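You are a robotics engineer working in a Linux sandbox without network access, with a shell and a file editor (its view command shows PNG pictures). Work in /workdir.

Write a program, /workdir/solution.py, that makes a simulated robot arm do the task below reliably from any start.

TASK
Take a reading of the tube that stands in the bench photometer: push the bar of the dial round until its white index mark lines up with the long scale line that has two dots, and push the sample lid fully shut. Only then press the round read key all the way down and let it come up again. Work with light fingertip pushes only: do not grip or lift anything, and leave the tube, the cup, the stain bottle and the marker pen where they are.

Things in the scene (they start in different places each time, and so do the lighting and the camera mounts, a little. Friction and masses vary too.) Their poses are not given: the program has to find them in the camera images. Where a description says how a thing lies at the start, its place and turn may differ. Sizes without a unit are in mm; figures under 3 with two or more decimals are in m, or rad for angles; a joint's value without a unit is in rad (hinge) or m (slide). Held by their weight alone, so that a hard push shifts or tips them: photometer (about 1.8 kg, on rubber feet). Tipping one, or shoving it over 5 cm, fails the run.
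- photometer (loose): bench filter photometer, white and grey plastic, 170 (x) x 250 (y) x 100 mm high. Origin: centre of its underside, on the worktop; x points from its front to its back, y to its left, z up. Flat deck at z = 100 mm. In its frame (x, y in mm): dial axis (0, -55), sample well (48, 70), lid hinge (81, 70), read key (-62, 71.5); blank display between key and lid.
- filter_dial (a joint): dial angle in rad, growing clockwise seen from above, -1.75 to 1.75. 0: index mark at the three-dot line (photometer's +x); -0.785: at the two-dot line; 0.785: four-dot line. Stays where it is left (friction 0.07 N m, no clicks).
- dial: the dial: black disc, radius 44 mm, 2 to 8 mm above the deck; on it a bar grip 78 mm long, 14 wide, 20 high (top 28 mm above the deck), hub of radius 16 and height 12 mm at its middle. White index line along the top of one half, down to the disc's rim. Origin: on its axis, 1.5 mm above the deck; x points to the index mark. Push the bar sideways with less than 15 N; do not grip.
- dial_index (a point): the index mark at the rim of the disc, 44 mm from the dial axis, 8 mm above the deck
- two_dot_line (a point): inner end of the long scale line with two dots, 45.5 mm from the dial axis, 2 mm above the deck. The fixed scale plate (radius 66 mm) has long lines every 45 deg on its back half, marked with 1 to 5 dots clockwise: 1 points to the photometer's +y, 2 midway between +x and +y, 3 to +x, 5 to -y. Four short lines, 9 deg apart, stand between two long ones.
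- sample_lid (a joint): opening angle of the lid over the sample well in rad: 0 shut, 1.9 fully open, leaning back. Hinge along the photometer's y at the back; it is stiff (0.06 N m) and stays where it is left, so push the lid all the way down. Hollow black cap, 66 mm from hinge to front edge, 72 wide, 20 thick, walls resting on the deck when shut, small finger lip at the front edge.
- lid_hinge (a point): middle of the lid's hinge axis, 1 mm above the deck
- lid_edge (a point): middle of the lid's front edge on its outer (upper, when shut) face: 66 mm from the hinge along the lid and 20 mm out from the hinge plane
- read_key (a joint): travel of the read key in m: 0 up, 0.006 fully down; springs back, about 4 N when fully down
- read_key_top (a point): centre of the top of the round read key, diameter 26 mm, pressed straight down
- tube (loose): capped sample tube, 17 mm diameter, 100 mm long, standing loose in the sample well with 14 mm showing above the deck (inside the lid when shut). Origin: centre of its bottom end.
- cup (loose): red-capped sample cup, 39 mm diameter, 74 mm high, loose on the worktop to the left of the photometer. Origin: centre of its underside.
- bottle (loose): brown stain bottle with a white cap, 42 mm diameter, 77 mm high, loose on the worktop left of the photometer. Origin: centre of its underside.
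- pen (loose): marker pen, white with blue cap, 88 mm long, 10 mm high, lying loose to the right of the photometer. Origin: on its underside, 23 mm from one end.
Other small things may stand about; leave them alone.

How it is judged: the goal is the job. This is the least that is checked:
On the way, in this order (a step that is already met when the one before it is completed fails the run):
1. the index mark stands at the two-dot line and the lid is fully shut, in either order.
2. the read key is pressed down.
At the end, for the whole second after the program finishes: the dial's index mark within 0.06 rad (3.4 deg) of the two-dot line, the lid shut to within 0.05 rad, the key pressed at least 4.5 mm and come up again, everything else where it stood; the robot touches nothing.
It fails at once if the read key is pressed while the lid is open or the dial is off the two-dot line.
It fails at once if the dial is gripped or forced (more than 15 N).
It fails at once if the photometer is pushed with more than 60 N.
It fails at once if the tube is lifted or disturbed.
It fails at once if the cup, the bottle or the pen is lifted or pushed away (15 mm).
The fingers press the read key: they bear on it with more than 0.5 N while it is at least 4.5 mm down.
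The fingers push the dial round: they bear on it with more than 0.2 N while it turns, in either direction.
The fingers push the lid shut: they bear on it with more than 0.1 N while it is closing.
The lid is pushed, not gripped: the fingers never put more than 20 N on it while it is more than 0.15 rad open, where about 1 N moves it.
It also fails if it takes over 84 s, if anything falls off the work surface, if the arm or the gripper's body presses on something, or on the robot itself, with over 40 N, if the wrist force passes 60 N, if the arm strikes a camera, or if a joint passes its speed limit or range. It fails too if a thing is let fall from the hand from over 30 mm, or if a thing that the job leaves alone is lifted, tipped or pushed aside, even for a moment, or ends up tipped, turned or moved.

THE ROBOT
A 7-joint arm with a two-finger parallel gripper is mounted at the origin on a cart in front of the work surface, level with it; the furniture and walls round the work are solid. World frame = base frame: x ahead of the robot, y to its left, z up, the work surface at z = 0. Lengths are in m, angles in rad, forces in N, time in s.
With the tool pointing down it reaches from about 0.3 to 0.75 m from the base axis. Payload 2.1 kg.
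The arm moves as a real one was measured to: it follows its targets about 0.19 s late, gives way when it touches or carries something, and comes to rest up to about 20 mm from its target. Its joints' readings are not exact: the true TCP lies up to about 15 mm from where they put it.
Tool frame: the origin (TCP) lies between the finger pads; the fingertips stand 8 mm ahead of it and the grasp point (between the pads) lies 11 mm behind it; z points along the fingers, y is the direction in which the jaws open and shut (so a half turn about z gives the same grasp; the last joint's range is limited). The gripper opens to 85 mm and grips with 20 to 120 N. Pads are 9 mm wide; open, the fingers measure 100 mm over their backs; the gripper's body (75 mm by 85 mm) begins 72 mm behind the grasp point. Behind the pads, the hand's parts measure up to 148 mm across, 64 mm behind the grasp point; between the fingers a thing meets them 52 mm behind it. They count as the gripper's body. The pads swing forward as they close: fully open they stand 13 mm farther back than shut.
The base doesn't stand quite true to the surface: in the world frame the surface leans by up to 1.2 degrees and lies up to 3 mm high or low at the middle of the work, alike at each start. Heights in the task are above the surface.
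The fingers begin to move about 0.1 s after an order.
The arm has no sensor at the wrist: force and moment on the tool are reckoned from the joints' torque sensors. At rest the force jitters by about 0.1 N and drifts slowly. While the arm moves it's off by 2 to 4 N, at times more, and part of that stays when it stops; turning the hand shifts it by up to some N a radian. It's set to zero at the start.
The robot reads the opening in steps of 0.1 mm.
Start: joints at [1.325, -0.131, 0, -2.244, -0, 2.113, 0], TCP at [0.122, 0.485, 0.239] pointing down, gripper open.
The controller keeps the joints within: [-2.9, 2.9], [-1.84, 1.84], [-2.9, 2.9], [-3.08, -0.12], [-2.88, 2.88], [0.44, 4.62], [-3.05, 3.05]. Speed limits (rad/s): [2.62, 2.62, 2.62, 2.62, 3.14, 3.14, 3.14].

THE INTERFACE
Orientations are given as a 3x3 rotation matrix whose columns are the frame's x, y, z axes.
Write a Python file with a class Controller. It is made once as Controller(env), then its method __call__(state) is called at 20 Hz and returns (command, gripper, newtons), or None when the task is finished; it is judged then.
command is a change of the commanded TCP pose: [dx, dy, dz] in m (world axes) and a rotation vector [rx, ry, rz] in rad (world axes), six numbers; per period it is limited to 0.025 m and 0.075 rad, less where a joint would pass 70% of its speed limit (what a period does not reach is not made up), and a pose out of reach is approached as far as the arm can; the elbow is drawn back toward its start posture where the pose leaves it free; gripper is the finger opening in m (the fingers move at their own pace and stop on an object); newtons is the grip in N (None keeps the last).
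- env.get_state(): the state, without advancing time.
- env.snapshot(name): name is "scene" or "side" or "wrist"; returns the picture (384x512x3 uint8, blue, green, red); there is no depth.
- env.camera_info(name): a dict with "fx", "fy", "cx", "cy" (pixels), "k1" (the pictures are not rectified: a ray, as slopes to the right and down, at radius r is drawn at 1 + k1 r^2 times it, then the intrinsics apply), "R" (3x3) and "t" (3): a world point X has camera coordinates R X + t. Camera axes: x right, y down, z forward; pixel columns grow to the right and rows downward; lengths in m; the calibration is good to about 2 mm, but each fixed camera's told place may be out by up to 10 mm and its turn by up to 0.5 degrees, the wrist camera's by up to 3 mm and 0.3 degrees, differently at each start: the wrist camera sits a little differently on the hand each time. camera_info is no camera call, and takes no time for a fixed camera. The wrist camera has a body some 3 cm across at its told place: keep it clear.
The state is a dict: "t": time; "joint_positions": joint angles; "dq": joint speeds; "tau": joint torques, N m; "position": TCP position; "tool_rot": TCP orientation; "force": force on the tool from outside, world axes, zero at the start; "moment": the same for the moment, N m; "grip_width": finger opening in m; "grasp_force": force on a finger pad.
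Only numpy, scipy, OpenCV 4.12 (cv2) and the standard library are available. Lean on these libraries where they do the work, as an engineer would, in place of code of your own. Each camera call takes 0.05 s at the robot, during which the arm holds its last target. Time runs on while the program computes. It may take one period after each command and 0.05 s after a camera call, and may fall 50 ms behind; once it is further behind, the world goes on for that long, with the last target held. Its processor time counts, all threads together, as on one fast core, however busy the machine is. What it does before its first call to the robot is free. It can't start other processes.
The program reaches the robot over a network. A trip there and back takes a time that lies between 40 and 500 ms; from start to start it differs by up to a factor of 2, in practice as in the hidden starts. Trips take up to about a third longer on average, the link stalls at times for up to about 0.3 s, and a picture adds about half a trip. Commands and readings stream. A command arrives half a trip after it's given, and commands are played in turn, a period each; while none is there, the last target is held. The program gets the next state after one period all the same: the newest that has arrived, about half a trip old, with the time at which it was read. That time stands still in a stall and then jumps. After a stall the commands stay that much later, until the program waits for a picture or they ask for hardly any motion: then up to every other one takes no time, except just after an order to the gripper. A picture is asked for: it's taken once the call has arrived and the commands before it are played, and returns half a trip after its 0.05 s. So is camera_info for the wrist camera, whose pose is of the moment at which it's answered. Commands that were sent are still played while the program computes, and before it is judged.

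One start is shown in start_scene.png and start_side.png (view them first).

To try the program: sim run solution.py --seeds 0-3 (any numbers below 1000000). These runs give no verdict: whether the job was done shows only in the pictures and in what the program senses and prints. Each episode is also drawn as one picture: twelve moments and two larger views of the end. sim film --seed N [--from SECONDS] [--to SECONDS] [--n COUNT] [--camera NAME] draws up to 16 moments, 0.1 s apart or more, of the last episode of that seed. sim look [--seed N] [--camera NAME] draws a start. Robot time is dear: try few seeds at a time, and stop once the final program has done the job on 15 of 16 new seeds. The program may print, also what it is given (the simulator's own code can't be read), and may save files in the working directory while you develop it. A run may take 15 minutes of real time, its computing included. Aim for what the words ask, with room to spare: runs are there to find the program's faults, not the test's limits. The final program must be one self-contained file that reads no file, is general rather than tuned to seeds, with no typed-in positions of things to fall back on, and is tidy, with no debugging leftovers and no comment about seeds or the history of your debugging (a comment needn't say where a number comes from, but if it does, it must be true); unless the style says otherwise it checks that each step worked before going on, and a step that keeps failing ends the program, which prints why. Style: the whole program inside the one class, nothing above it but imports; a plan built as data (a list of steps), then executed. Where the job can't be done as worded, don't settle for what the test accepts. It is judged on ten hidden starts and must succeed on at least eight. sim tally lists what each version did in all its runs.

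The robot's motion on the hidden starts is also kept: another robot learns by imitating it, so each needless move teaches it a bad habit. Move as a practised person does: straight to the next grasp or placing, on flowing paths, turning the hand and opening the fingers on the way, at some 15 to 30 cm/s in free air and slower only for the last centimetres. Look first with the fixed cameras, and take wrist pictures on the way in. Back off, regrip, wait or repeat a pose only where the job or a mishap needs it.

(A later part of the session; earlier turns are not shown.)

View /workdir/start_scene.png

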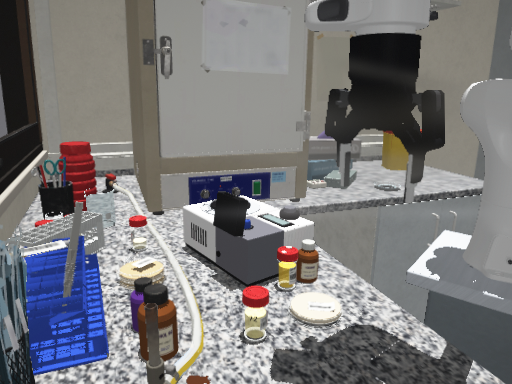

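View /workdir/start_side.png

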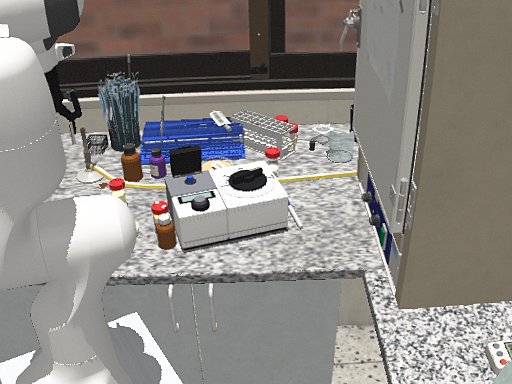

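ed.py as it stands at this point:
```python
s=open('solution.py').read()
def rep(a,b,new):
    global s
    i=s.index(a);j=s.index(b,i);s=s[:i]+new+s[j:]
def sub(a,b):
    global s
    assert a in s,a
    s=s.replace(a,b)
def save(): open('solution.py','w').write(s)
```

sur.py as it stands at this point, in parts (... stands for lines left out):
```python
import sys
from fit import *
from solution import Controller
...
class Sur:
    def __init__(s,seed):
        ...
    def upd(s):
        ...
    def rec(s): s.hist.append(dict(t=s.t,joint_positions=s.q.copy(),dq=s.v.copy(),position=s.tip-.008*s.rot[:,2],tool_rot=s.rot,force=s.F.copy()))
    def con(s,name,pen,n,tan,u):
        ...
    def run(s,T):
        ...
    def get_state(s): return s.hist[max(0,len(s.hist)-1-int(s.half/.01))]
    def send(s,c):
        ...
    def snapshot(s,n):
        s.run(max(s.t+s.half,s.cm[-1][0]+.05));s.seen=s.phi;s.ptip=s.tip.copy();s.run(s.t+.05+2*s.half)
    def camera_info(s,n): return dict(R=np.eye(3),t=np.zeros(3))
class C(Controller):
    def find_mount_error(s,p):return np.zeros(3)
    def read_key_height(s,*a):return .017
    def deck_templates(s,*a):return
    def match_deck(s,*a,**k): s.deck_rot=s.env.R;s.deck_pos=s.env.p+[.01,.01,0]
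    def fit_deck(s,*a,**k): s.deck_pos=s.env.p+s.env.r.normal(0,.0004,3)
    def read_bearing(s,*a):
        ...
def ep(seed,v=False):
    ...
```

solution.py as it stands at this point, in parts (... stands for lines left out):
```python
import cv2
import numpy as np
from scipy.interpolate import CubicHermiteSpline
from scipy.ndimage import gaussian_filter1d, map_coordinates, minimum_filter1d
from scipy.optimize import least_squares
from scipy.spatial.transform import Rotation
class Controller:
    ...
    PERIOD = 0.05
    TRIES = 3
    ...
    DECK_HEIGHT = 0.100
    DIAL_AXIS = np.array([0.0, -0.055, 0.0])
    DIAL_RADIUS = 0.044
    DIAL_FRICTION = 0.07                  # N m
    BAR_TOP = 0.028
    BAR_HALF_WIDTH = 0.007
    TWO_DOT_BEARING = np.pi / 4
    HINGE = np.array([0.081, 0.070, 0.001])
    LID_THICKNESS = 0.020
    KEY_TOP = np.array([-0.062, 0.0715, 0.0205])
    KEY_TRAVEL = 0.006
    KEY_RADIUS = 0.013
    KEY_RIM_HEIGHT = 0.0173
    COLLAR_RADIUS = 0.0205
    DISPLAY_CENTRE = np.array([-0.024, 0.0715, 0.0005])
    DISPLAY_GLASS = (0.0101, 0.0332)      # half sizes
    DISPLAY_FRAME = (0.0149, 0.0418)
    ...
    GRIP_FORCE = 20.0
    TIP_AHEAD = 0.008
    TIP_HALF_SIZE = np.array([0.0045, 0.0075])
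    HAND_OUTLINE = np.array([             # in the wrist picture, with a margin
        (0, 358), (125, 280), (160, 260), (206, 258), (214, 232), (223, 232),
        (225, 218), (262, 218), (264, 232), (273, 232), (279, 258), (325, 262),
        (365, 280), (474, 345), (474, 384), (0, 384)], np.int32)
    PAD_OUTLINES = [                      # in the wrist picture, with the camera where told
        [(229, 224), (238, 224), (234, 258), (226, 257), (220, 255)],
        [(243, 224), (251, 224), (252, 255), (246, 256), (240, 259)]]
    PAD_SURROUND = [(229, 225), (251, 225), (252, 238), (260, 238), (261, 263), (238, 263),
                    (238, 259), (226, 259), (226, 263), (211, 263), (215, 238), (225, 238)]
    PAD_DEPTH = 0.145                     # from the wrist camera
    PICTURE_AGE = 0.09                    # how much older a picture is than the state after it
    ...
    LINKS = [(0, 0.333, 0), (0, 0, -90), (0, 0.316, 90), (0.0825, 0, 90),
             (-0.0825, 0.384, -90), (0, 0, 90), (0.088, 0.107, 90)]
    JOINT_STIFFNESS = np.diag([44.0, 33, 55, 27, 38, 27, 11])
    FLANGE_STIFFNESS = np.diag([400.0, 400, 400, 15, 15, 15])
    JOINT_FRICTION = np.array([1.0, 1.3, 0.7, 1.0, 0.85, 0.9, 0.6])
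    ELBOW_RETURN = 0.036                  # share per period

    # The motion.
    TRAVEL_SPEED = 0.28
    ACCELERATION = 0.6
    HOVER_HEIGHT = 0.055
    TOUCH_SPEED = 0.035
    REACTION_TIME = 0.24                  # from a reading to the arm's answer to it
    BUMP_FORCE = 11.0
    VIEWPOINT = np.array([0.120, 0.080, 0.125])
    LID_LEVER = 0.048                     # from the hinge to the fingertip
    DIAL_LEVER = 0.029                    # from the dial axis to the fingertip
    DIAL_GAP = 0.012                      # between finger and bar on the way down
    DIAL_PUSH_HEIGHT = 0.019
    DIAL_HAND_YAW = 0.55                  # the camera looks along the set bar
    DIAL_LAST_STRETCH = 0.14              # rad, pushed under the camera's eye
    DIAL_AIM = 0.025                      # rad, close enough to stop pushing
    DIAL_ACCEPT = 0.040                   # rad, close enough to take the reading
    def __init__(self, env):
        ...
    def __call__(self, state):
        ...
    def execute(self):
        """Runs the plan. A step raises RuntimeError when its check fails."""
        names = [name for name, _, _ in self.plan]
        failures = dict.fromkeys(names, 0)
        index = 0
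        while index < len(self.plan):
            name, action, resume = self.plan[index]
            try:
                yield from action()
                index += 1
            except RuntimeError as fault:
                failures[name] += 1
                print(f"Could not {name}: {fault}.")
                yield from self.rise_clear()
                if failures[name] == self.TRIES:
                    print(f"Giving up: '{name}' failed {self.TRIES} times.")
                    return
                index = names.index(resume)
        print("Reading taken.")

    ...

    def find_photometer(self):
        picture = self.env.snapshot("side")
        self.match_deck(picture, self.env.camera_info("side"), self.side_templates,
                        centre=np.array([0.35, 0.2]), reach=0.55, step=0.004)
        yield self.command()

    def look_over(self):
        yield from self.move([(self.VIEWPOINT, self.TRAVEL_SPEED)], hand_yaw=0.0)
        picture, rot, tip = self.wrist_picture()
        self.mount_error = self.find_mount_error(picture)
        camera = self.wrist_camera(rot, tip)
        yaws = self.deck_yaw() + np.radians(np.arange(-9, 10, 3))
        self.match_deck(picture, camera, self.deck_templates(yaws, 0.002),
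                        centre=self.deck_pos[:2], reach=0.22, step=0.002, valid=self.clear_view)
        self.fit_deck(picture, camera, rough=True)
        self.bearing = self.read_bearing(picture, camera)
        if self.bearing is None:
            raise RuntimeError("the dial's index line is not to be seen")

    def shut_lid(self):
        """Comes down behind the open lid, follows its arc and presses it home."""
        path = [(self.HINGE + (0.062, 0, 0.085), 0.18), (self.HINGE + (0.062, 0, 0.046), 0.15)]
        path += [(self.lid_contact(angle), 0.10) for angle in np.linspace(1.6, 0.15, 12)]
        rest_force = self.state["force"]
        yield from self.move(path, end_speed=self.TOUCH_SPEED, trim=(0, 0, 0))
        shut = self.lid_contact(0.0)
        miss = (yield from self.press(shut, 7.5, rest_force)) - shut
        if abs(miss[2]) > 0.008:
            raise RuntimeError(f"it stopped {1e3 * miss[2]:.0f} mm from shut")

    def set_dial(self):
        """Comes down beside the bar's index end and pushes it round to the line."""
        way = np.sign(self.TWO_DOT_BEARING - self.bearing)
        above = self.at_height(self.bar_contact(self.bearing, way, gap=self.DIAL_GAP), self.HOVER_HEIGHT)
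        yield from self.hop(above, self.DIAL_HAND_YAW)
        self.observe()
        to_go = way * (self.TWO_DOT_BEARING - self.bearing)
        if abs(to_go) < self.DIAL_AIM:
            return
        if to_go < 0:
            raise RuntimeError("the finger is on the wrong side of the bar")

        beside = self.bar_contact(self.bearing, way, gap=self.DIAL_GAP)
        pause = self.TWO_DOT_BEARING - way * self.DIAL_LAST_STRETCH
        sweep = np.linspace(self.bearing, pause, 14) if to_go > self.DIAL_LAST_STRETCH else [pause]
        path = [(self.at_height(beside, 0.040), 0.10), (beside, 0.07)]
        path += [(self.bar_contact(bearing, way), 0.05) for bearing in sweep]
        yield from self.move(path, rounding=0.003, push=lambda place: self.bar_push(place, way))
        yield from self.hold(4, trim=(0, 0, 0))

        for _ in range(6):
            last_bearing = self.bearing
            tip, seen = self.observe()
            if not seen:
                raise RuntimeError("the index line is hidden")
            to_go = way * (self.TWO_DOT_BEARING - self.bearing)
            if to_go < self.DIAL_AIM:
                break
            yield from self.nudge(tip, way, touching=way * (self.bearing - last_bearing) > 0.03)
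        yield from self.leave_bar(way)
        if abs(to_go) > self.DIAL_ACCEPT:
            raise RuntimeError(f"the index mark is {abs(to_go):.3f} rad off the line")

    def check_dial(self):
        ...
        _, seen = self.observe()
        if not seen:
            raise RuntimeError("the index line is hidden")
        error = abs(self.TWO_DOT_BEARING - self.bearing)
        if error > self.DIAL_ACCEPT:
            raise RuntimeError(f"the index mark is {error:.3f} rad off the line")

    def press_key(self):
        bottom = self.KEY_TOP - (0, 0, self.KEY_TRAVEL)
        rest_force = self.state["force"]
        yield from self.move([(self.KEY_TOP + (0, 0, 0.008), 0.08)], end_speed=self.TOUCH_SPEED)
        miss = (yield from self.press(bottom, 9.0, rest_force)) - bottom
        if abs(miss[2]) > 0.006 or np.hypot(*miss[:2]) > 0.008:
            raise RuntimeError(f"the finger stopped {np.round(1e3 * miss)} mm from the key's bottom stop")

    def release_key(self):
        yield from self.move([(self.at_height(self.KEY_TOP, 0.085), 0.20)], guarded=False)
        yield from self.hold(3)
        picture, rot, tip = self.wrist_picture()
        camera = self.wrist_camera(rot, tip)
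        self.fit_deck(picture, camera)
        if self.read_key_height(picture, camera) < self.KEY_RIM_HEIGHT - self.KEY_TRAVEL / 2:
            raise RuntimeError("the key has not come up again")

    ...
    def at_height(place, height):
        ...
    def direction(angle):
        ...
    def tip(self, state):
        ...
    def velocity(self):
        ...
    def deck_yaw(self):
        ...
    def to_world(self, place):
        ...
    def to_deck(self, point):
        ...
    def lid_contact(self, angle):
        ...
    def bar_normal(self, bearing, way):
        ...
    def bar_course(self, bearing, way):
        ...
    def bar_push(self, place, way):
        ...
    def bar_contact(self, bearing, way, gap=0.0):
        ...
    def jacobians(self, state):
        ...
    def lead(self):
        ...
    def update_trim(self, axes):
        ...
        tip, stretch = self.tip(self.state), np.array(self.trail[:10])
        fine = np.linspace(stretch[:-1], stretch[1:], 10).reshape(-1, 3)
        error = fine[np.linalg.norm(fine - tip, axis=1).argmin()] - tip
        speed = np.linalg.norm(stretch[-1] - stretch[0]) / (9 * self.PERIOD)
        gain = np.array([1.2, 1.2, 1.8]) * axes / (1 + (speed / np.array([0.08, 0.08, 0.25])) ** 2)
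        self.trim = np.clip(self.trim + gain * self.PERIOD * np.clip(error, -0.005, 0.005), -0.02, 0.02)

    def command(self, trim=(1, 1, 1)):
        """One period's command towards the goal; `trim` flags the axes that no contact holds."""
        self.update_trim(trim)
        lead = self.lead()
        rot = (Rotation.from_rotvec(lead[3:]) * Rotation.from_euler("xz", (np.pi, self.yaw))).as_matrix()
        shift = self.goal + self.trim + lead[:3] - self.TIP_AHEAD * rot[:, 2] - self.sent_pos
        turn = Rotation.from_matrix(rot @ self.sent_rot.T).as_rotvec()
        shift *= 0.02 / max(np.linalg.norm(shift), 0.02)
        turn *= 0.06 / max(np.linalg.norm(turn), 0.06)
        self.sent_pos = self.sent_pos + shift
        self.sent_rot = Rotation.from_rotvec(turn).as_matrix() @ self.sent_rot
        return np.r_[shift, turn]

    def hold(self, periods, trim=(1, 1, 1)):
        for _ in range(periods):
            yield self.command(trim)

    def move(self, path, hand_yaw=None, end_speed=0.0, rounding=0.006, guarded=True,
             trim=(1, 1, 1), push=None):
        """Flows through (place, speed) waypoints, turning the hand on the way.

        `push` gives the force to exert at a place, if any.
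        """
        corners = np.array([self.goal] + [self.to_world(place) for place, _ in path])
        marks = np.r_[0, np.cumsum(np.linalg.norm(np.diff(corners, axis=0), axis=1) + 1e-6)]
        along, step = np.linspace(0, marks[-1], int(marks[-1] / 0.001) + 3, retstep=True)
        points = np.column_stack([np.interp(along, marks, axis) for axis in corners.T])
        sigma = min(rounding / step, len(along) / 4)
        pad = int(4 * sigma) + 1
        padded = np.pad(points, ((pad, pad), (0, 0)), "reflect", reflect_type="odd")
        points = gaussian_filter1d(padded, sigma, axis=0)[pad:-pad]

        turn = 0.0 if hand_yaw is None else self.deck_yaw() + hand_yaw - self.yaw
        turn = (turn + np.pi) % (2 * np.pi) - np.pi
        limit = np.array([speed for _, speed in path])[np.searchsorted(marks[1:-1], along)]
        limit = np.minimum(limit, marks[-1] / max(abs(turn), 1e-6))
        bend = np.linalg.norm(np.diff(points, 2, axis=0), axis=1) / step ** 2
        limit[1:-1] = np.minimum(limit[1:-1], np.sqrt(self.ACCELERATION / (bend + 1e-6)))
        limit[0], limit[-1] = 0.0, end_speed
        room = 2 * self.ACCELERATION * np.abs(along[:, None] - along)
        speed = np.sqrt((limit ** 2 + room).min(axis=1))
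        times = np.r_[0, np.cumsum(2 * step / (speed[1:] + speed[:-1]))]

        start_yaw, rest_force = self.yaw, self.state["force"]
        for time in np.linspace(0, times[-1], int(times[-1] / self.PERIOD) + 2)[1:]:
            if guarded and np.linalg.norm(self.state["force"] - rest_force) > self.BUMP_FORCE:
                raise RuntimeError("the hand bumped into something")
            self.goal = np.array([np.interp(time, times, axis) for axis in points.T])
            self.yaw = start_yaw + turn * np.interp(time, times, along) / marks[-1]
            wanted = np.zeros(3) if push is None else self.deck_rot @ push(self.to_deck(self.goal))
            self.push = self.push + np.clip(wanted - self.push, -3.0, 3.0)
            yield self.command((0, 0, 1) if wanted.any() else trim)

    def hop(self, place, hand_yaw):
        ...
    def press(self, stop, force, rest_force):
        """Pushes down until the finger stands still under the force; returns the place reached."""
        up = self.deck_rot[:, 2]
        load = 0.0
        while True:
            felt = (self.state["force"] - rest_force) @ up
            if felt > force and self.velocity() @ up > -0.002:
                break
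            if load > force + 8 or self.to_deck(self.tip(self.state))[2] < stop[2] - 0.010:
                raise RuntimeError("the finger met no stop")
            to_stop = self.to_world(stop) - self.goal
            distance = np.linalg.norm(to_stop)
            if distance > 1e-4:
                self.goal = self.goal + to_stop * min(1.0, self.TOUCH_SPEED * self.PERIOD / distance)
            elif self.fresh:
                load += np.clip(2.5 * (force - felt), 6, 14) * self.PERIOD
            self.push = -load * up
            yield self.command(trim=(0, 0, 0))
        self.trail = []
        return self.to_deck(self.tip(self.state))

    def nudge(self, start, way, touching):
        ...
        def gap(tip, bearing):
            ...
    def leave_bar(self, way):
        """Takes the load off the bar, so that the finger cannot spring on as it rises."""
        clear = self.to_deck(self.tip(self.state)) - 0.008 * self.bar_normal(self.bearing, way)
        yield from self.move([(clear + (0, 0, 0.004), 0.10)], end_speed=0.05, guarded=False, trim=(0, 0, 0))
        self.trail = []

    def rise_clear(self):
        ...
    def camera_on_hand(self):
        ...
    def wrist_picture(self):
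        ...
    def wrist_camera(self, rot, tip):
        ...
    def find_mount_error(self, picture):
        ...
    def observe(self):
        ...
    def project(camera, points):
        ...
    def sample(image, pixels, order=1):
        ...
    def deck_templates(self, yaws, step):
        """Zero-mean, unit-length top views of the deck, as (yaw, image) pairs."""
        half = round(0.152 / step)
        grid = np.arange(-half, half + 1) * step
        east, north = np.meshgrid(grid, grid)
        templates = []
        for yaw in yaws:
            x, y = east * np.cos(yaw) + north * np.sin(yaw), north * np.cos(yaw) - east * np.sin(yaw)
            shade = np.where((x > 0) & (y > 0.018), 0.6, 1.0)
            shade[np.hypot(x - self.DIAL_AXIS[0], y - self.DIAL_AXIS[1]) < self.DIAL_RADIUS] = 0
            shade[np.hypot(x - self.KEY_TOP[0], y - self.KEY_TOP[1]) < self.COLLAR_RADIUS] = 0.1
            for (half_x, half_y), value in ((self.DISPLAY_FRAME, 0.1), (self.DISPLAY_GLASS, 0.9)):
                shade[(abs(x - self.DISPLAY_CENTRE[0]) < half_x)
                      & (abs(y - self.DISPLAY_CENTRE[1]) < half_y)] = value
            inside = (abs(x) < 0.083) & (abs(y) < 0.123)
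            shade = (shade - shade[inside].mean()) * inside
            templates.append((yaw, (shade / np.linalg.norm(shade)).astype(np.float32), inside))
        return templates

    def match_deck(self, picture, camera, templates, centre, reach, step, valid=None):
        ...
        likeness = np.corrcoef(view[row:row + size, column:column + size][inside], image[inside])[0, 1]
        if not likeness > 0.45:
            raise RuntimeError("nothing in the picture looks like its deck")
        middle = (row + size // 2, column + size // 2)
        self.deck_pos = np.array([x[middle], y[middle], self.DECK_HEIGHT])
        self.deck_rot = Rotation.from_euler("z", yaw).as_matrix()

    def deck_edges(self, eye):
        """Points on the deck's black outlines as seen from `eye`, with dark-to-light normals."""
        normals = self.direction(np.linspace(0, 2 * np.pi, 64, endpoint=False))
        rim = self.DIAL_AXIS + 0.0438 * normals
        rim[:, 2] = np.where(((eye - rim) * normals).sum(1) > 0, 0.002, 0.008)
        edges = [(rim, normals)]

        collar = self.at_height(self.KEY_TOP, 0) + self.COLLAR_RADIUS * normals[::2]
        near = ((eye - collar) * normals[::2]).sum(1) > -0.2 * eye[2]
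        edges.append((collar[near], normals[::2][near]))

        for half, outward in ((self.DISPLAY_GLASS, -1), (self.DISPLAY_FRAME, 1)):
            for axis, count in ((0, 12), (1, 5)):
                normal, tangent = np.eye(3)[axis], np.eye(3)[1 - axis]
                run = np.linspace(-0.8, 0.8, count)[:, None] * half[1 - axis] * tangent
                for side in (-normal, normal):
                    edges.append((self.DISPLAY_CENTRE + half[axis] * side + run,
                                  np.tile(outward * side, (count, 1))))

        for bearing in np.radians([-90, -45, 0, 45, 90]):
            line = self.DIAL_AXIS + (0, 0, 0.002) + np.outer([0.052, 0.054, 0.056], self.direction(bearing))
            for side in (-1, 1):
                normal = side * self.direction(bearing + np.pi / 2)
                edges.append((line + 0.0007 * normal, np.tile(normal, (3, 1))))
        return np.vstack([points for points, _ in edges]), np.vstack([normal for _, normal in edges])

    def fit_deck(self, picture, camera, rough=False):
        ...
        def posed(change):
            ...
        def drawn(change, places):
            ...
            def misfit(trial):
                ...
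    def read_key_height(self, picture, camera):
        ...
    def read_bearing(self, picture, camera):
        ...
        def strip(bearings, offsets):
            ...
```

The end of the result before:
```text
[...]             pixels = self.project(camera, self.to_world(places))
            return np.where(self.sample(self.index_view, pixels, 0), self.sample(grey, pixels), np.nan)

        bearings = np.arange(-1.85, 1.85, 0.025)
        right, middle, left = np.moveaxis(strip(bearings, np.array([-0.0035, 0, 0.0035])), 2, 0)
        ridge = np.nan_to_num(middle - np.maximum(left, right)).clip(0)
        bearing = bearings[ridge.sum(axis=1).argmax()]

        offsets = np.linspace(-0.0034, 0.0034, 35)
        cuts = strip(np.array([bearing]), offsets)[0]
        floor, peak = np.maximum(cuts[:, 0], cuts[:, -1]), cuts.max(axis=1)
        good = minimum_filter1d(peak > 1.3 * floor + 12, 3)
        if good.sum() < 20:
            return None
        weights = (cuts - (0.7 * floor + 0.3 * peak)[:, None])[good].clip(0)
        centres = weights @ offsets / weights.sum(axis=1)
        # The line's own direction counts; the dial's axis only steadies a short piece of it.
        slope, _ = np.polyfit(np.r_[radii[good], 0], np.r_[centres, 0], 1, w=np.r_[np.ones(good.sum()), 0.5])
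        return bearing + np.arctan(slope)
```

```bash
cd /workdir; python3 - <<'E'
from ed import *
import re,ed
sub('''        picture = self.env.snapshot("side")
        self.match_deck(picture, self.env.camera_info("side"), self.side_templates,
                        centre=np.array([0.35, 0.2]), reach=0.55, step=0.004)
''','''        """Searches the stretch of bench that the side camera looks at."""
        picture, camera = self.env.snapshot("side"), self.env.camera_info("side")
        eye, sight = -camera["R"].T @ camera["t"], camera["R"][2]
        middle = eye + sight * (self.DECK_HEIGHT - eye[2]) / sight[2]
        self.match_deck(picture, camera, self.side_templates, centre=middle[:2], reach=0.45, step=0.004)
''')
sub('''    def look_over(self):
''','''    def look_over(self):
        """Finds the deck and the dial's bearing with the wrist camera, on the way to the lid."""
''')
sub('''    def press_key(self):
''','''    def press_key(self):
        """Presses the key onto its bottom stop, with about twice its spring's force."""
''')
sub('''    def release_key(self):
''','''    def release_key(self):
        """Lifts off the key and looks whether it has sprung back."""
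''')
sub("if felt > force and self.velocity()","if load > 2 and felt > force and self.velocity()")
sub('print("Reading taken.")','''print(f"Reading taken, index mark {abs(self.TWO_DOT_BEARING - self.bearing):.3f} rad from the line.")''')
sub("trim=(0, 0, 0)","trim_axes=self.NO_AXES")
sub("trim=(1, 1, 1)","trim_axes=ALL_AXES")
sub("self.command((0, 0, 1) if wanted.any() else trim)","self.command(self.HEIGHT_ONLY if wanted.any() else trim_axes)")
sub("self.command(trim)","self.command(trim_axes)")
sub("self.update_trim(trim)","self.update_trim(trim_axes)")
sub("`trim` flags the axes that no contact holds","it trims only along axes that no contact holds")
sub("    TRAVEL_SPEED","    ALL_AXES, HEIGHT_ONLY, NO_AXES = (1, 1, 1), (0, 0, 1), (0, 0, 0)\n    TRAVEL_SPEED")
sub("0.10)], end_speed=0.05, guarded=False, trim_axes","0.10)], end_speed=0.05, guarded=False,\n                             trim_axes")
sub("east, north = np","world_x, world_y = np")
sub("            x, y = east * np.cos(yaw) + north * np.sin(yaw), north * np.cos(yaw) - east * np.sin(yaw)\n","            x = world_x * np.cos(yaw) + world_y * np.sin(yaw)\n            y = world_y * np.cos(yaw) - world_x * np.sin(yaw)\n")
sub("as (yaw, image) pairs","as (yaw, image, deck mask)")
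sub("    def deck_edges(self, eye):\n        \"\"\"Points on the deck's black outlines as seen from `eye`, with dark-to-light normals.\"\"\"","    def deck_edges(self, eye):\n        \"\"\"Outline points of the dial, key collar, display and long scale lines as seen from `eye`.\n\n        Each comes with its normal, pointing from dark to light.\n        \"\"\"")
save()
E
sed -n '/def lead/,/def nudge/p' solution.py; awk 'length>112' solution.py; export OMP_NUM_THREADS=1 OPENBLAS_NUM_THREADS=1; sed -i 's/def camera_info(s,n): return dict(R=np.eye(3),t=np.zeros(3))/def camera_info(s,n): return dict(R=np.eye(3),t=np.zeros(3))/' sur.py; python3 sur.py | grep -v "Reading taken" | cut -c1-100; sim run solution.py --seeds 100-103
```

```text
    def lead(self):
        """How far the target must lead the goal to overcome joint friction and give the push."""
        flange, jacobian = self.jacobians(self.state)
        inverse = np.linalg.pinv(jacobian)
        pose = np.r_[self.goal, 0, 0, self.yaw]
        elbow = (np.eye(7) - inverse @ jacobian)[:, 2] * self.state["joint_positions"][2]
        joint_step = inverse @ (pose - self.last_pose) - self.ELBOW_RETURN * elbow
        self.last_pose = pose
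        self.slip = np.clip(self.slip + np.clip(joint_step / 0.001, -0.5, 0.5), -1, 1)
        torque = 0.8 * self.JOINT_FRICTION * self.slip + jacobian[:3].T @ self.push
        stiffness = flange.T @ self.FLANGE_STIFFNESS @ flange + self.JOINT_STIFFNESS
        return jacobian @ np.linalg.solve(stiffness, torque)

    def update_trim(self, axes):
        """Trims towards the nearest point of the goal's trail, since the arm's delay varies."""
        self.trail = self.trail[-13:] + [self.goal]
        if not self.fresh or len(self.trail) < 14:
            return
        tip, stretch = self.tip(self.state), np.array(self.trail[:10])
        fine = np.linspace(stretch[:-1], stretch[1:], 10).reshape(-1, 3)
        error = fine[np.linalg.norm(fine - tip, axis=1).argmin()] - tip
        speed = np.linalg.norm(stretch[-1] - stretch[0]) / (9 * self.PERIOD)
        gain = np.array([1.2, 1.2, 1.8]) * axes / (1 + (speed / np.array([0.08, 0.08, 0.25])) ** 2)
        self.trim = np.clip(self.trim + gain * self.PERIOD * np.clip(error, -0.005, 0.005), -0.02, 0.02)

    def command(self, trim_axes=ALL_AXES):
        """One period's command towards the goal; it trims only along axes that no contact holds."""
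        self.update_trim(trim_axes)
        lead = self.lead()
        rot = (Rotation.from_rotvec(lead[3:]) * Rotation.from_euler("xz", (np.pi, self.yaw))).as_matrix()
        shift = self.goal + self.trim + lead[:3] - self.TIP_AHEAD * rot[:, 2] - self.sent_pos
        turn = Rotation.from_matrix(rot @ self.sent_rot.T).as_rotvec()
        shift *= 0.02 / max(np.linalg.norm(shift), 0.02)
        turn *= 0.06 / max(np.linalg.norm(turn), 0.06)
        self.sent_pos = self.sent_pos + shift
        self.sent_rot = Rotation.from_rotvec(turn).as_matrix() @ self.sent_rot
        return np.r_[shift, turn]

    def hold(self, periods, trim_axes=ALL_AXES):
        for _ in range(periods):
            yield self.command(trim_axes)

    def move(self, path, hand_yaw=None, end_speed=0.0, rounding=0.006, guarded=True,
             trim_axes=ALL_AXES, push=None):
        """Flows through (place, speed) waypoints, turning the hand on the way.

        `push` gives the force to exert at a place, if any.
        """
        corners = np.array([self.goal] + [self.to_world(place) for place, _ in path])
        marks = np.r_[0, np.cumsum(np.linalg.norm(np.diff(corners, axis=0), axis=1) + 1e-6)]
        along, step = np.linspace(0, marks[-1], int(marks[-1] / 0.001) + 3, retstep=True)
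        points = np.column_stack([np.interp(along, marks, axis) for axis in corners.T])
        sigma = min(rounding / step, len(along) / 4)
        pad = int(4 * sigma) + 1
        padded = np.pad(points, ((pad, pad), (0, 0)), "reflect", reflect_type="odd")
        points = gaussian_filter1d(padded, sigma, axis=0)[pad:-pad]

        turn = 0.0 if hand_yaw is None else self.deck_yaw() + hand_yaw - self.yaw
        turn = (turn + np.pi) % (2 * np.pi) - np.pi
        limit = np.array([speed for _, speed in path])[np.searchsorted(marks[1:-1], along)]
        limit = np.minimum(limit, marks[-1] / max(abs(turn), 1e-6))
        bend = np.linalg.norm(np.diff(points, 2, axis=0), axis=1) / step ** 2
        limit[1:-1] = np.minimum(limit[1:-1], np.sqrt(self.ACCELERATION / (bend + 1e-6)))
        limit[0], limit[-1] = 0.0, end_speed
        room = 2 * self.ACCELERATION * np.abs(along[:, None] - along)
        speed = np.sqrt((limit ** 2 + room).min(axis=1))
        times = np.r_[0, np.cumsum(2 * step / (speed[1:] + speed[:-1]))]

        start_yaw, rest_force = self.yaw, self.state["force"]
        for time in np.linspace(0, times[-1], int(times[-1] / self.PERIOD) + 2)[1:]:
            if guarded and np.linalg.norm(self.state["force"] - rest_force) > self.BUMP_FORCE:
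                raise RuntimeError("the hand bumped into something")
            self.goal = np.array([np.interp(time, times, axis) for axis in points.T])
            self.yaw = start_yaw + turn * np.interp(time, times, along) / marks[-1]
            wanted = np.zeros(3) if push is None else self.deck_rot @ push(self.to_deck(self.goal))
            self.push = self.push + np.clip(wanted - self.push, -3.0, 3.0)
            yield self.command(self.HEIGHT_ONLY if wanted.any() else trim_axes)

    def hop(self, place, hand_yaw):
        """Arcs over the things on the deck to hover at a place."""
        here = self.to_deck(self.goal)
        path = [(place, self.TRAVEL_SPEED)]
        if here[2] < 0.040:
            path.insert(0, (self.at_height(here, self.HOVER_HEIGHT), 0.15))
        yield from self.move(path, hand_yaw, rounding=0.010, guarded=False)
        yield self.command()

    def press(self, stop, force, rest_force):
        """Pushes down until the finger stands still under the force; returns the place reached."""
        up = self.deck_rot[:, 2]
        load = 0.0
        while True:
            felt = (self.state["force"] - rest_force) @ up
            if load > 2 and felt > force and self.velocity() @ up > -0.002:
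                break
            if load > force + 8 or self.to_deck(self.tip(self.state))[2] < stop[2] - 0.010:
                raise RuntimeError("the finger met no stop")
            to_stop = self.to_world(stop) - self.goal
            distance = np.linalg.norm(to_stop)
            if distance > 1e-4:
                self.goal = self.goal + to_stop * min(1.0, self.TOUCH_SPEED * self.PERIOD / distance)
            elif self.fresh:
                load += np.clip(2.5 * (force - felt), 6, 14) * self.PERIOD
            self.push = -load * up
            yield self.command(trim_axes=self.NO_AXES)
        self.trail = []
        return self.to_deck(self.tip(self.state))

    def nudge(self, start, way, touching):
Could not press the key: the finger stopped [-2.  2. -6.] mm from the key's bottom stop.
Could not press the key: the finger stopped [-2.  3. -6.] mm from the key's bottom stop.
0 T=14.9 err=-0.012 lid=0.00,48 key=[-1.2 -0.8 -0.1] r=31..31 z=16..17 F=4.1,10.4 [(-0.715,-2,3,-1),
1 T=15.9 err=0.001 lid=0.00,49 key=[-3.9  0.1 -0.1] r=26..28 z=18..22 F=4.7,9.9 [(1.837,-3,4,0),(0.2
2 T=15.7 err=-0.018 lid=0.00,49 key=[ 0.6  0.6 -0. ] r=27..28 z=16..20 F=4.9,10.1 [(1.468,-3,1,-3),(
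3 T=14.6 err=-0.010 lid=0.00,48 key=[ 2.4 -0.4 -0. ] r=31..32 z=13..18 F=3.3,10.2 [(0.728,-3,4,-3),(
4 T=15.9 err=-0.016 lid=0.00,49 key=[-1.7  1.2 -0. ] r=29..29 z=16..20 F=3.3,10.3 [(0.777,-2,4,-3),(
5 T=16.1 err=-0.023 lid=0.00,47 key=[-0.6 -1.2 -0. ] r=28..28 z=15..19 F=3.7,10.5 [(1.851,-3,3,-2),(
6 T=15.8 err=-0.017 lid=0.00,46 key=[-0.2  0.6 -0. ] r=27..30 z=19..21 F=3.8,10.5 [(2.09,-1,2,-2),(0
7 T=15.8 err=-0.019 lid=0.00,45 key=[-0.4  2.9 -0. ] r=24..27 z=14..17 F=3.6,10.2 [(2.029,-2,2,-1),(
8 T=15.3 err=-0.030 lid=0.00,45 key=[-3.1  2.6 -0. ] r=32..33 z=21..24 F=3.4,10.2 [(-0.715,6,0,-3),(
9 T=15.5 err=-0.021 lid=0.00,49 key=[-0.4  1.7 -0. ] r=28..28 z=17..19 F=4.4,10.4 [(1.033,-4,5,-3),(
10 T=14.8 err=-0.019 lid=0.00,47 key=[-1.1  0.4 -0. ] r=29..29 z=14..19 F=4.1,10.4 [(0.92,-4,3,-3),(
11 T=19.3 err=-0.016 lid=0.00,50 key=[-2.4  1.4 -0. ] r=26..28 z=20..23 F=3.9,10.6 [(1.958,-2,-1,-2)
12 T=15.4 err=-0.028 lid=0.00,48 key=[-3.6 -0.3 -0.1] r=29..29 z=16..20 F=4.0,10.0 [(0.771,-6,3,-1),
13 T=15.5 err=-0.014 lid=0.00,47 key=[-1.1  1.  -0. ] r=28..28 z=15..17 F=3.9,10.3 [(1.043,-2,3,-1),
14 T=15.1 err=0.008 lid=0.00,47 key=[ 1.5  0.  -0. ] r=33..33 z=17..20 F=3.5,10.0 [(0.859,-1,0,-2),(
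15 T=14.7 err=-0.008 lid=0.00,47 key=[-0.5  2.4 -0. ] r=29..30 z=14..19 F=3.9,10.0 [(0.832,-3,5,-3),
16 T=18.6 err=-0.022 lid=0.00,51 key=[-1.8  0.8 -0. ] r=31..31 z=20..21 F=3.8,10.8 [(-0.715,-3,2,-1)
17 T=16.1 err=-0.010 lid=0.00,49 key=[ 0.6 -2.2 -0. ] r=28..29 z=15..18 F=4.8,10.2 [(1.546,-3,-1,0),
18 T=15.8 err=-0.017 lid=0.00,47 key=[-1.3  1.5 -0. ] r=26..28 z=14..17 F=4.4,10.5 [(1.284,0,4,-2),(
19 T=15.8 err=-0.018 lid=0.00,45 key=[-0.6  1.2 -0. ] r=26..27 z=13..18 F=4.1,10.2 [(2.142,-2,2,-1),
seed 100: ran (17.85 s, 0.33 s of it while the program computed)
  peaks (forces smoothed over 0.04 s; joint_speed as a share of its limit): {'wrist_N': 9.51, 'joint_speed': 0.37}
  printed:
    Reading taken, index mark 0.008 rad from the line.
seed 101: ran (18.12 s, 0.32 s of it while the program computed)
  peaks (forces smoothed over 0.04 s; joint_speed as a share of its limit): {'wrist_N': 9.25, 'joint_speed': 0.37}
  printed:
    Reading taken, index mark 0.004 rad from the line.
seed 102: ran (17.23 s, 0.44 s of it while the program computed)
  peaks (forces smoothed over 0.04 s; joint_speed as a share of its limit): {'wrist_N': 10.13, 'joint_speed': 0.36}
  printed:
    Reading taken, index mark 0.007 rad from the line.
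seed 103: ran (16.97 s, 0.41 s of it while the program computed)
  peaks (forces smoothed over 0.04 s; joint_speed as a share of its limit): {'wrist_N': 8.84, 'joint_speed': 0.35}
  printed:
    Reading taken, index mark 0.015 rad from the line.
seed 100 drawn, picture: /workdir/pics/film_18_100.png
seed 101 drawn, picture: /workdir/pics/film_18_101.png
seed 102 drawn, picture: /workdir/pics/film_18_102.png
seed 103 drawn, picture: /workdir/pics/film_18_103.png
4 run
```

```bash
cd /workdir; sim run solution.py --seeds 104-109 | grep -v "printed:"; sim run solution.py --seeds 110-115 | grep -v "printed:"
```

```text
seed 104: ran (19.07 s, 0.42 s of it while the program computed)
  peaks (forces smoothed over 0.04 s; joint_speed as a share of its limit): {'wrist_N': 8.78, 'joint_speed': 0.38}
    Reading taken, index mark 0.019 rad from the line.
seed 105: ran (18.36 s, 0.19 s of it while the program computed)
  peaks (forces smoothed over 0.04 s; joint_speed as a share of its limit): {'wrist_N': 9.42, 'joint_speed': 0.37}
    Reading taken, index mark 0.008 rad from the line.
seed 106: ran (17.77 s, 0.21 s of it while the program computed)
  peaks (forces smoothed over 0.04 s; joint_speed as a share of its limit): {'wrist_N': 8.92, 'joint_speed': 0.37}
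    Reading taken, index mark 0.025 rad from the line.
seed 107: ran (17.48 s, 0.23 s of it while the program computed)
  peaks (forces smoothed over 0.04 s; joint_speed as a share of its limit): {'wrist_N': 10.62, 'joint_speed': 0.37}
    Reading taken, index mark 0.022 rad from the line.
seed 108: ran (16.0 s, 0.08 s of it while the program computed)
  peaks (forces smoothed over 0.04 s; joint_speed as a share of its limit): {'wrist_N': 9.4, 'joint_speed': 0.38}
    Reading taken, index mark 0.004 rad from the line.
seed 109: ran (18.07 s, 0.09 s of it while the program computed)
  peaks (forces smoothed over 0.04 s; joint_speed as a share of its limit): {'wrist_N': 8.99, 'joint_speed': 0.36}
    Reading taken, index mark 0.012 rad from the line.
seed 104 drawn, picture: /workdir/pics/film_24_104.png
seed 105 drawn, picture: /workdir/pics/film_24_105.png
seed 106 drawn, picture: /workdir/pics/film_24_106.png
seed 107 drawn, picture: /workdir/pics/film_24_107.png
seed 108 drawn, picture: /workdir/pics/film_24_108.png
seed 109 drawn, picture: /workdir/pics/film_24_109.png
6 run
seed 110: ran (17.63 s, 0.43 s of it while the program computed)
  peaks (forces smoothed over 0.04 s; joint_speed as a share of its limit): {'wrist_N': 9.86, 'joint_speed': 0.37}
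    Reading taken, index mark 0.016 rad from the line.
seed 111: ran (20.12 s, 0.3 s of it while the program computed)
  peaks (forces smoothed over 0.04 s; joint_speed as a share of its limit): {'wrist_N': 9.2, 'joint_speed': 0.37}
    Reading taken, index mark 0.017 rad from the line.
seed 112: ran (16.91 s, 0.29 s of it while the program computed)
  peaks (forces smoothed over 0.04 s; joint_speed as a share of its limit): {'wrist_N': 8.84, 'joint_speed': 0.37}
    Reading taken, index mark 0.015 rad from the line.
seed 113: ran (17.38 s, 0.41 s of it while the program computed)
  peaks (forces smoothed over 0.04 s; joint_speed as a share of its limit): {'wrist_N': 8.45, 'joint_speed': 0.38}
    Reading taken, index mark 0.023 rad from the line.
seed 114: ran (17.12 s, 0.07 s of it while the program computed)
  peaks (forces smoothed over 0.04 s; joint_speed as a share of its limit): {'wrist_N': 10.67, 'joint_speed': 0.37}
    Reading taken, index mark 0.015 rad from the line.
seed 115: ran (17.32 s, 0.08 s of it while the program computed)
  peaks (forces smoothed over 0.04 s; joint_speed as a share of its limit): {'wrist_N': 8.58, 'joint_speed': 0.36}
    Reading taken, index mark 0.015 rad from the line.
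seed 110 drawn, picture: /workdir/pics/film_30_110.png
seed 111 drawn, picture: /workdir/pics/film_30_111.png
seed 112 drawn, picture: /workdir/pics/film_30_112.png
seed 113 drawn, picture: /workdir/pics/film_30_113.png
seed 114 drawn, picture: /workdir/pics/film_30_114.png
seed 115 drawn, picture: /workdir/pics/film_30_115.png
6 run
```

```bash
cd /workdir; python3 - <<'E'
import cv2,glob,numpy as np
I=[cv2.imread(glob.glob(f'pics/film_*_{s}.png')[0]) for s in range(100,116)]
def grid(T):
    for s,t in enumerate(T):cv2.putText(t,str(100+s),(4,16),0,.6,(0,0,255),2)
    return np.vstack([np.hstack(T[i:i+4]) for i in range(0,16,4)])
cv2.imwrite('a.png',grid([cv2.resize((255*(i[775:1015,0:280]/255.)**.7).astype('u1'),None,fx=1.7,fy=1.7,interpolation=cv2.INTER_CUBIC) for i in I]))
cv2.imwrite('b.png',grid([cv2.resize(i[835:1005,770:1040],None,fx=1.7,fy=1.7,interpolation=cv2.INTER_CUBIC) for i in I]))
E
sim tally; rm -rf __pycache__
```

View /workdir/a.png

View /workdir/b.png

```text
version 1, probe.py: 2 runs, on seeds 0-1; peak wrist force 0 N, highest fall 0 mm, largest shift of a thing to be left alone 0 mm
version 2, probe2.py: 1 runs, on seeds 0; peak wrist force 1 N, highest fall 0 mm, largest shift of a thing to be left alone 0 mm
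version 3, dev.py: 1 runs, on seeds 1; peak wrist force 11 N, highest fall 0 mm, largest shift of a thing to be left alone 0 mm
version 4, dev.py: 2 runs, on seeds 1-2; peak wrist force 6 N, highest fall 0 mm, largest shift of a thing to be left alone 0 mm
version 5, dev.py: 4 runs, on seeds 3-6; peak wrist force 10 N, highest fall 0 mm, largest shift of a thing to be left alone 0 mm
version 6, dev.py: 4 runs, on seeds 7-10; peak wrist force 10 N, highest fall 0 mm, largest shift of a thing to be left alone 0 mm
version 7, solution.py as it stands: 16 runs, on seeds 100-115; peak wrist force 11 N, highest fall 0 mm, largest shift of a thing to be left alone 0 mm
```

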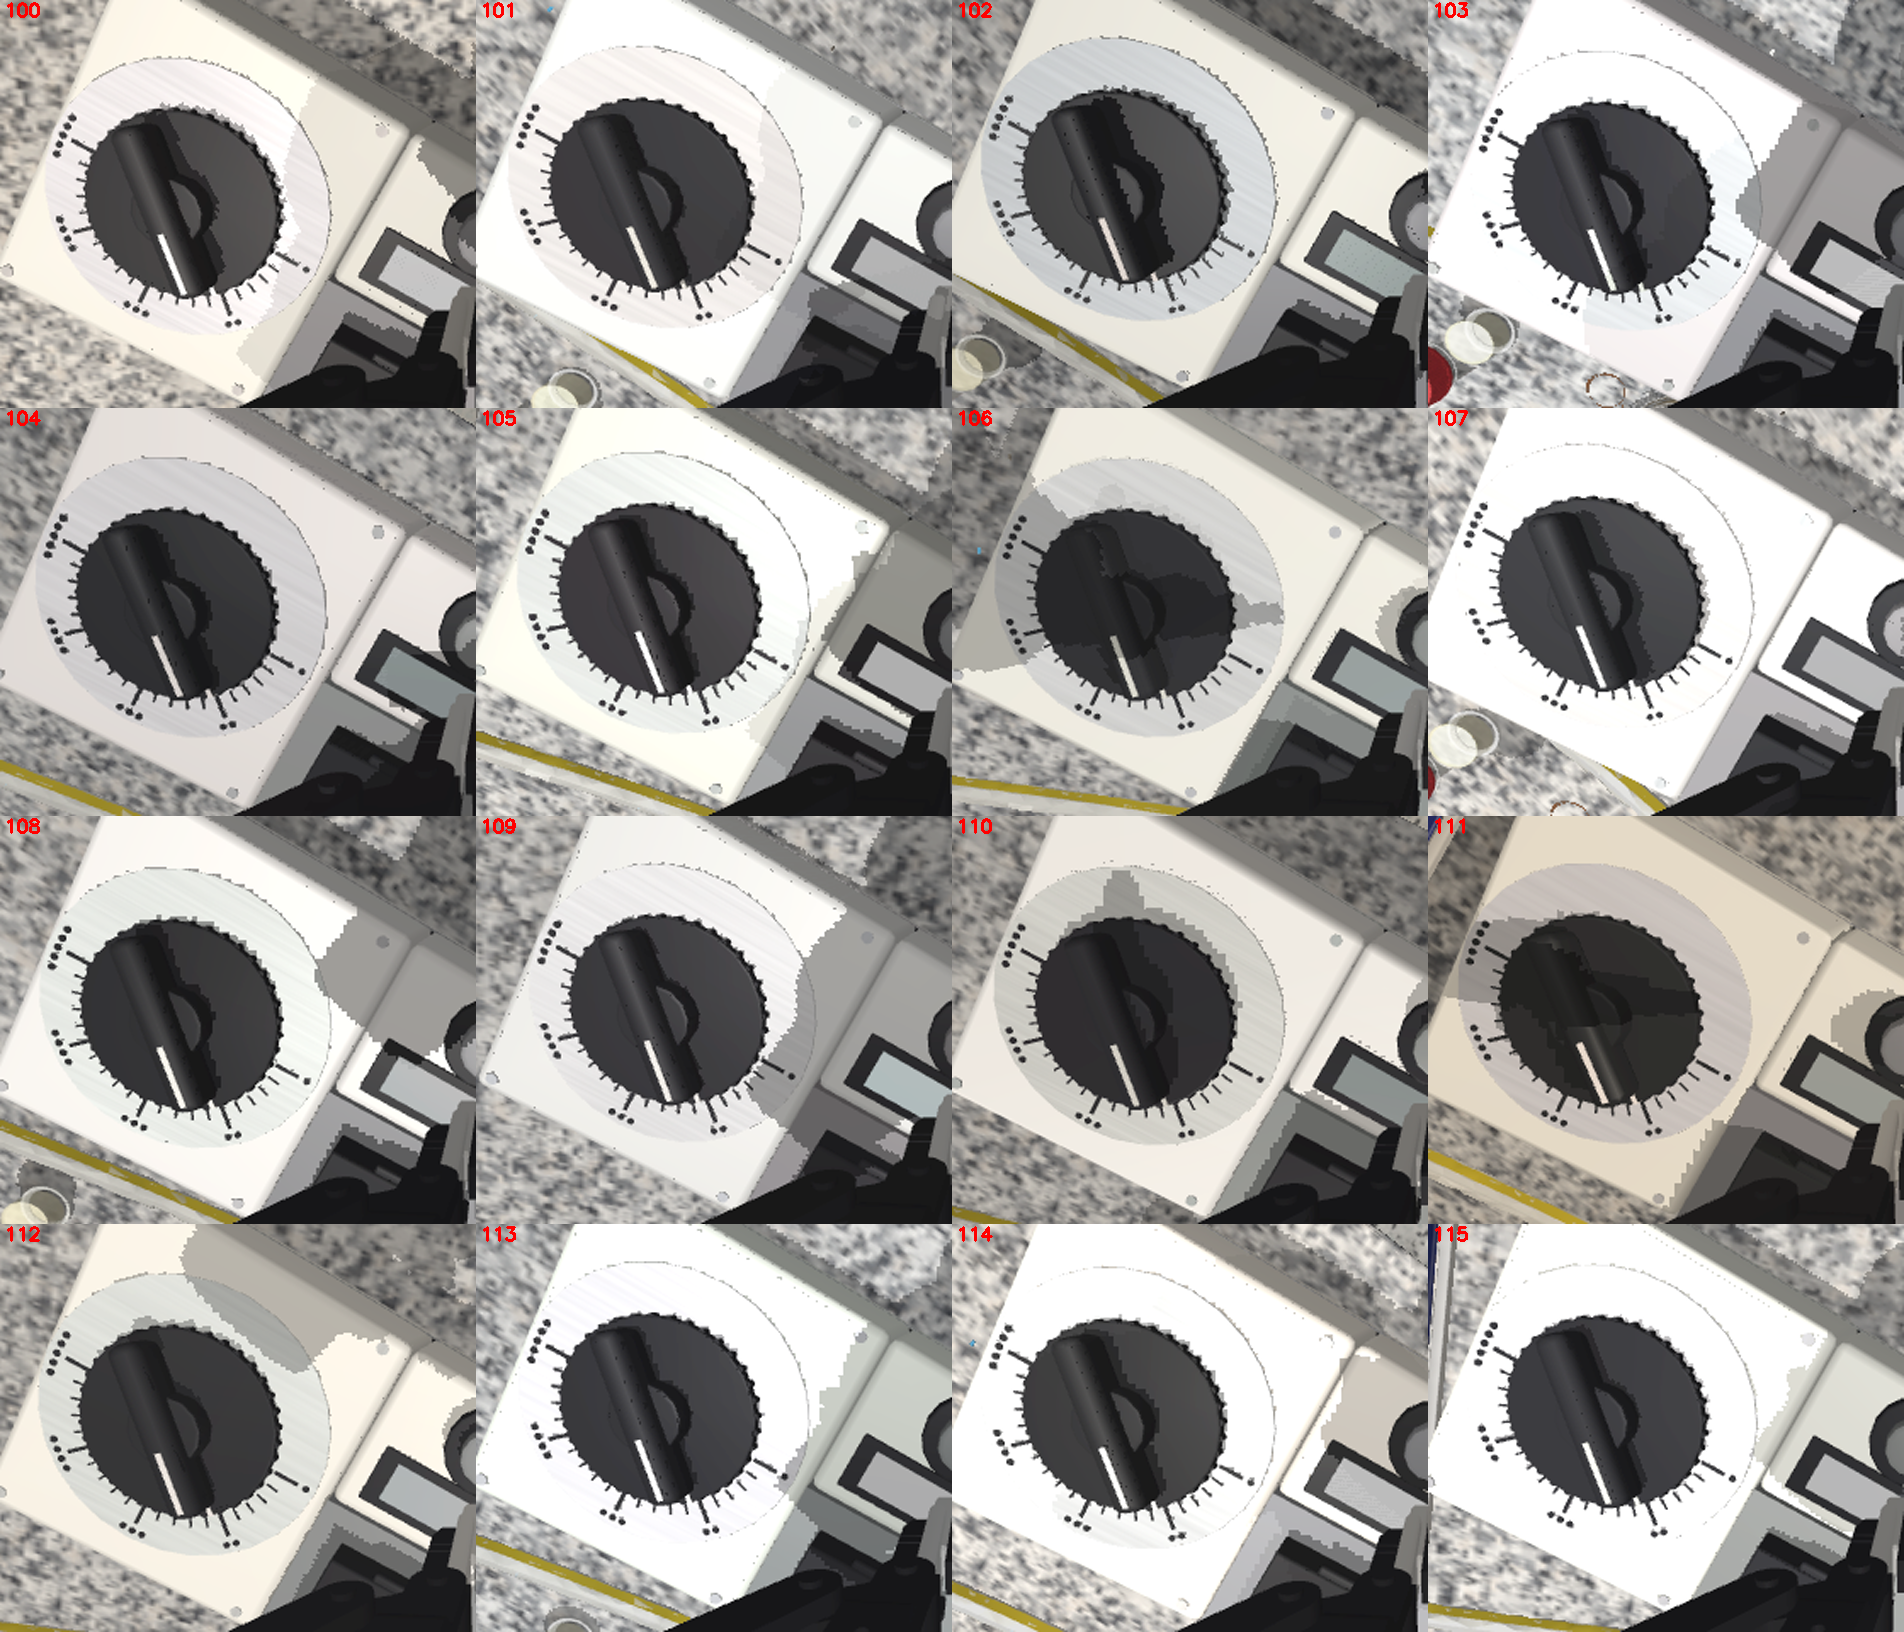

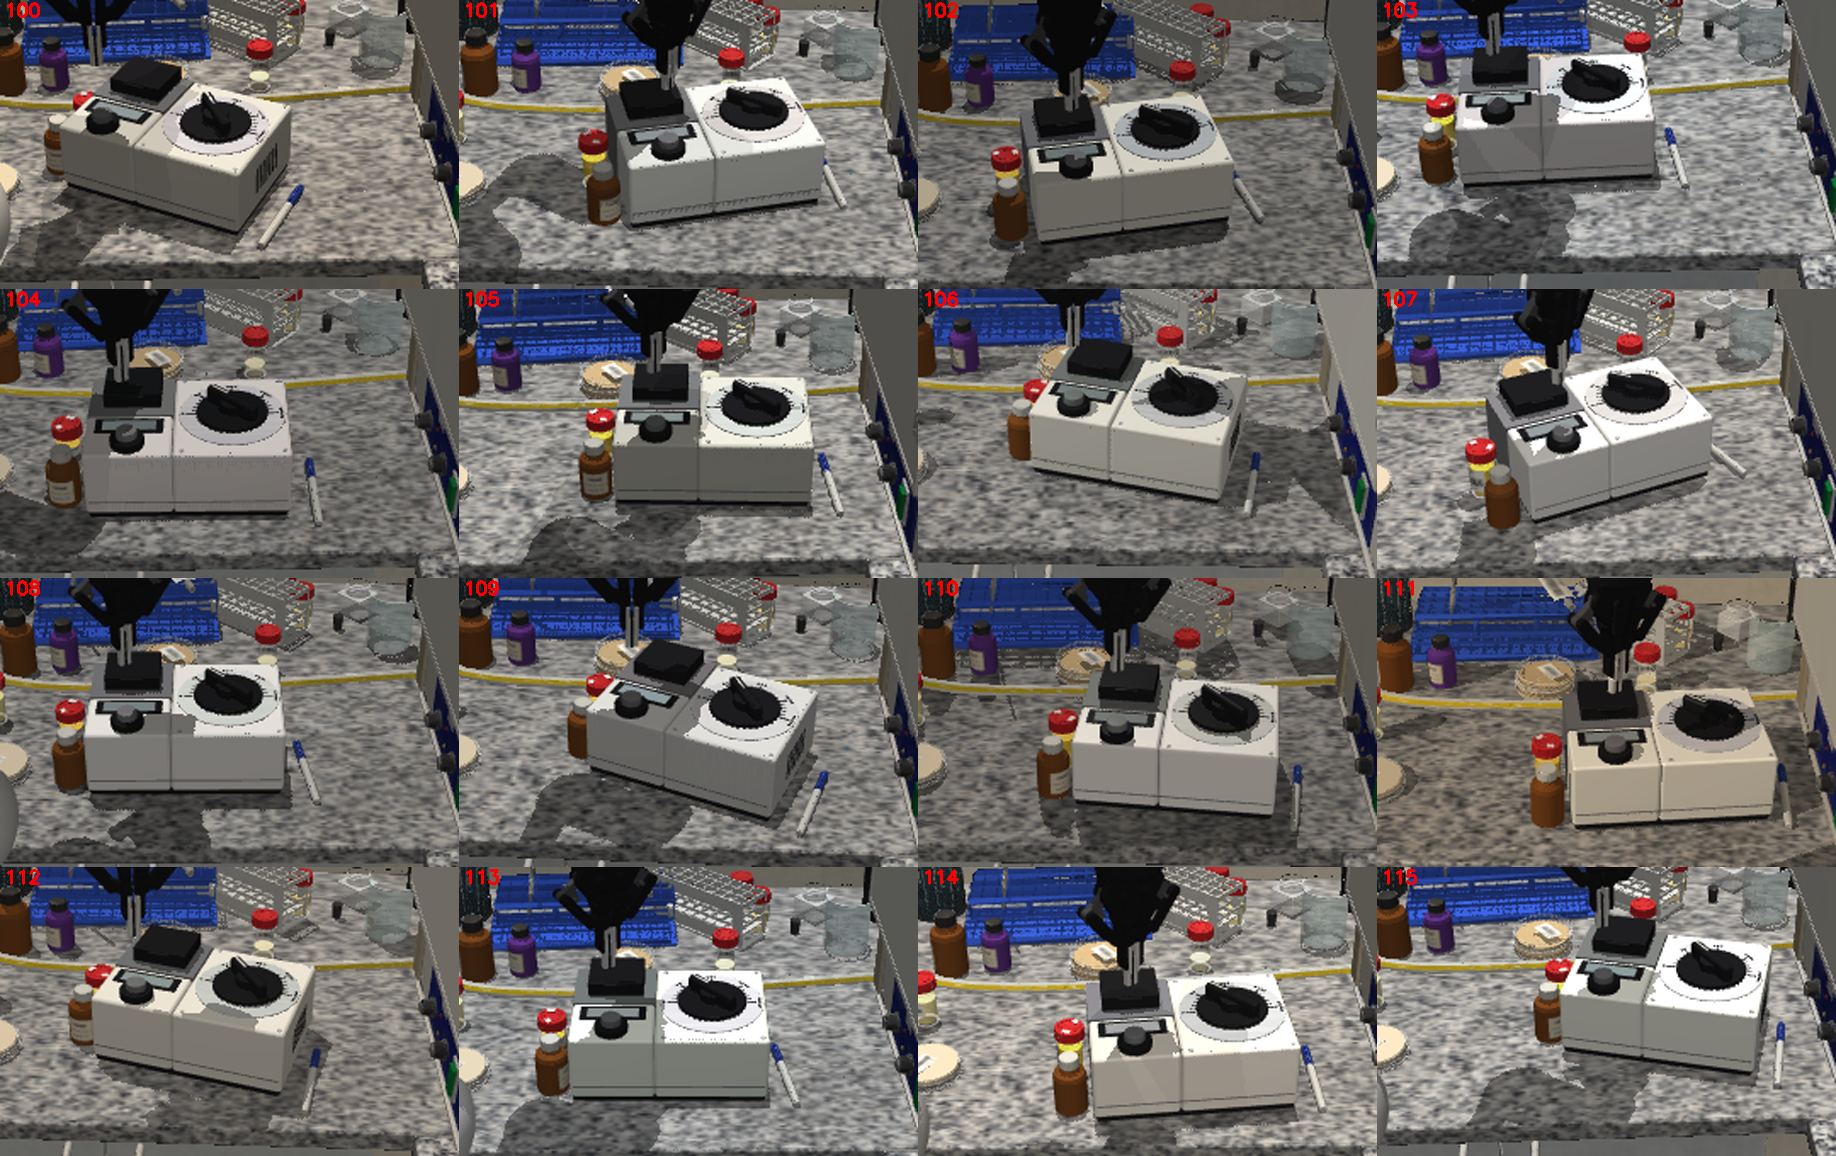

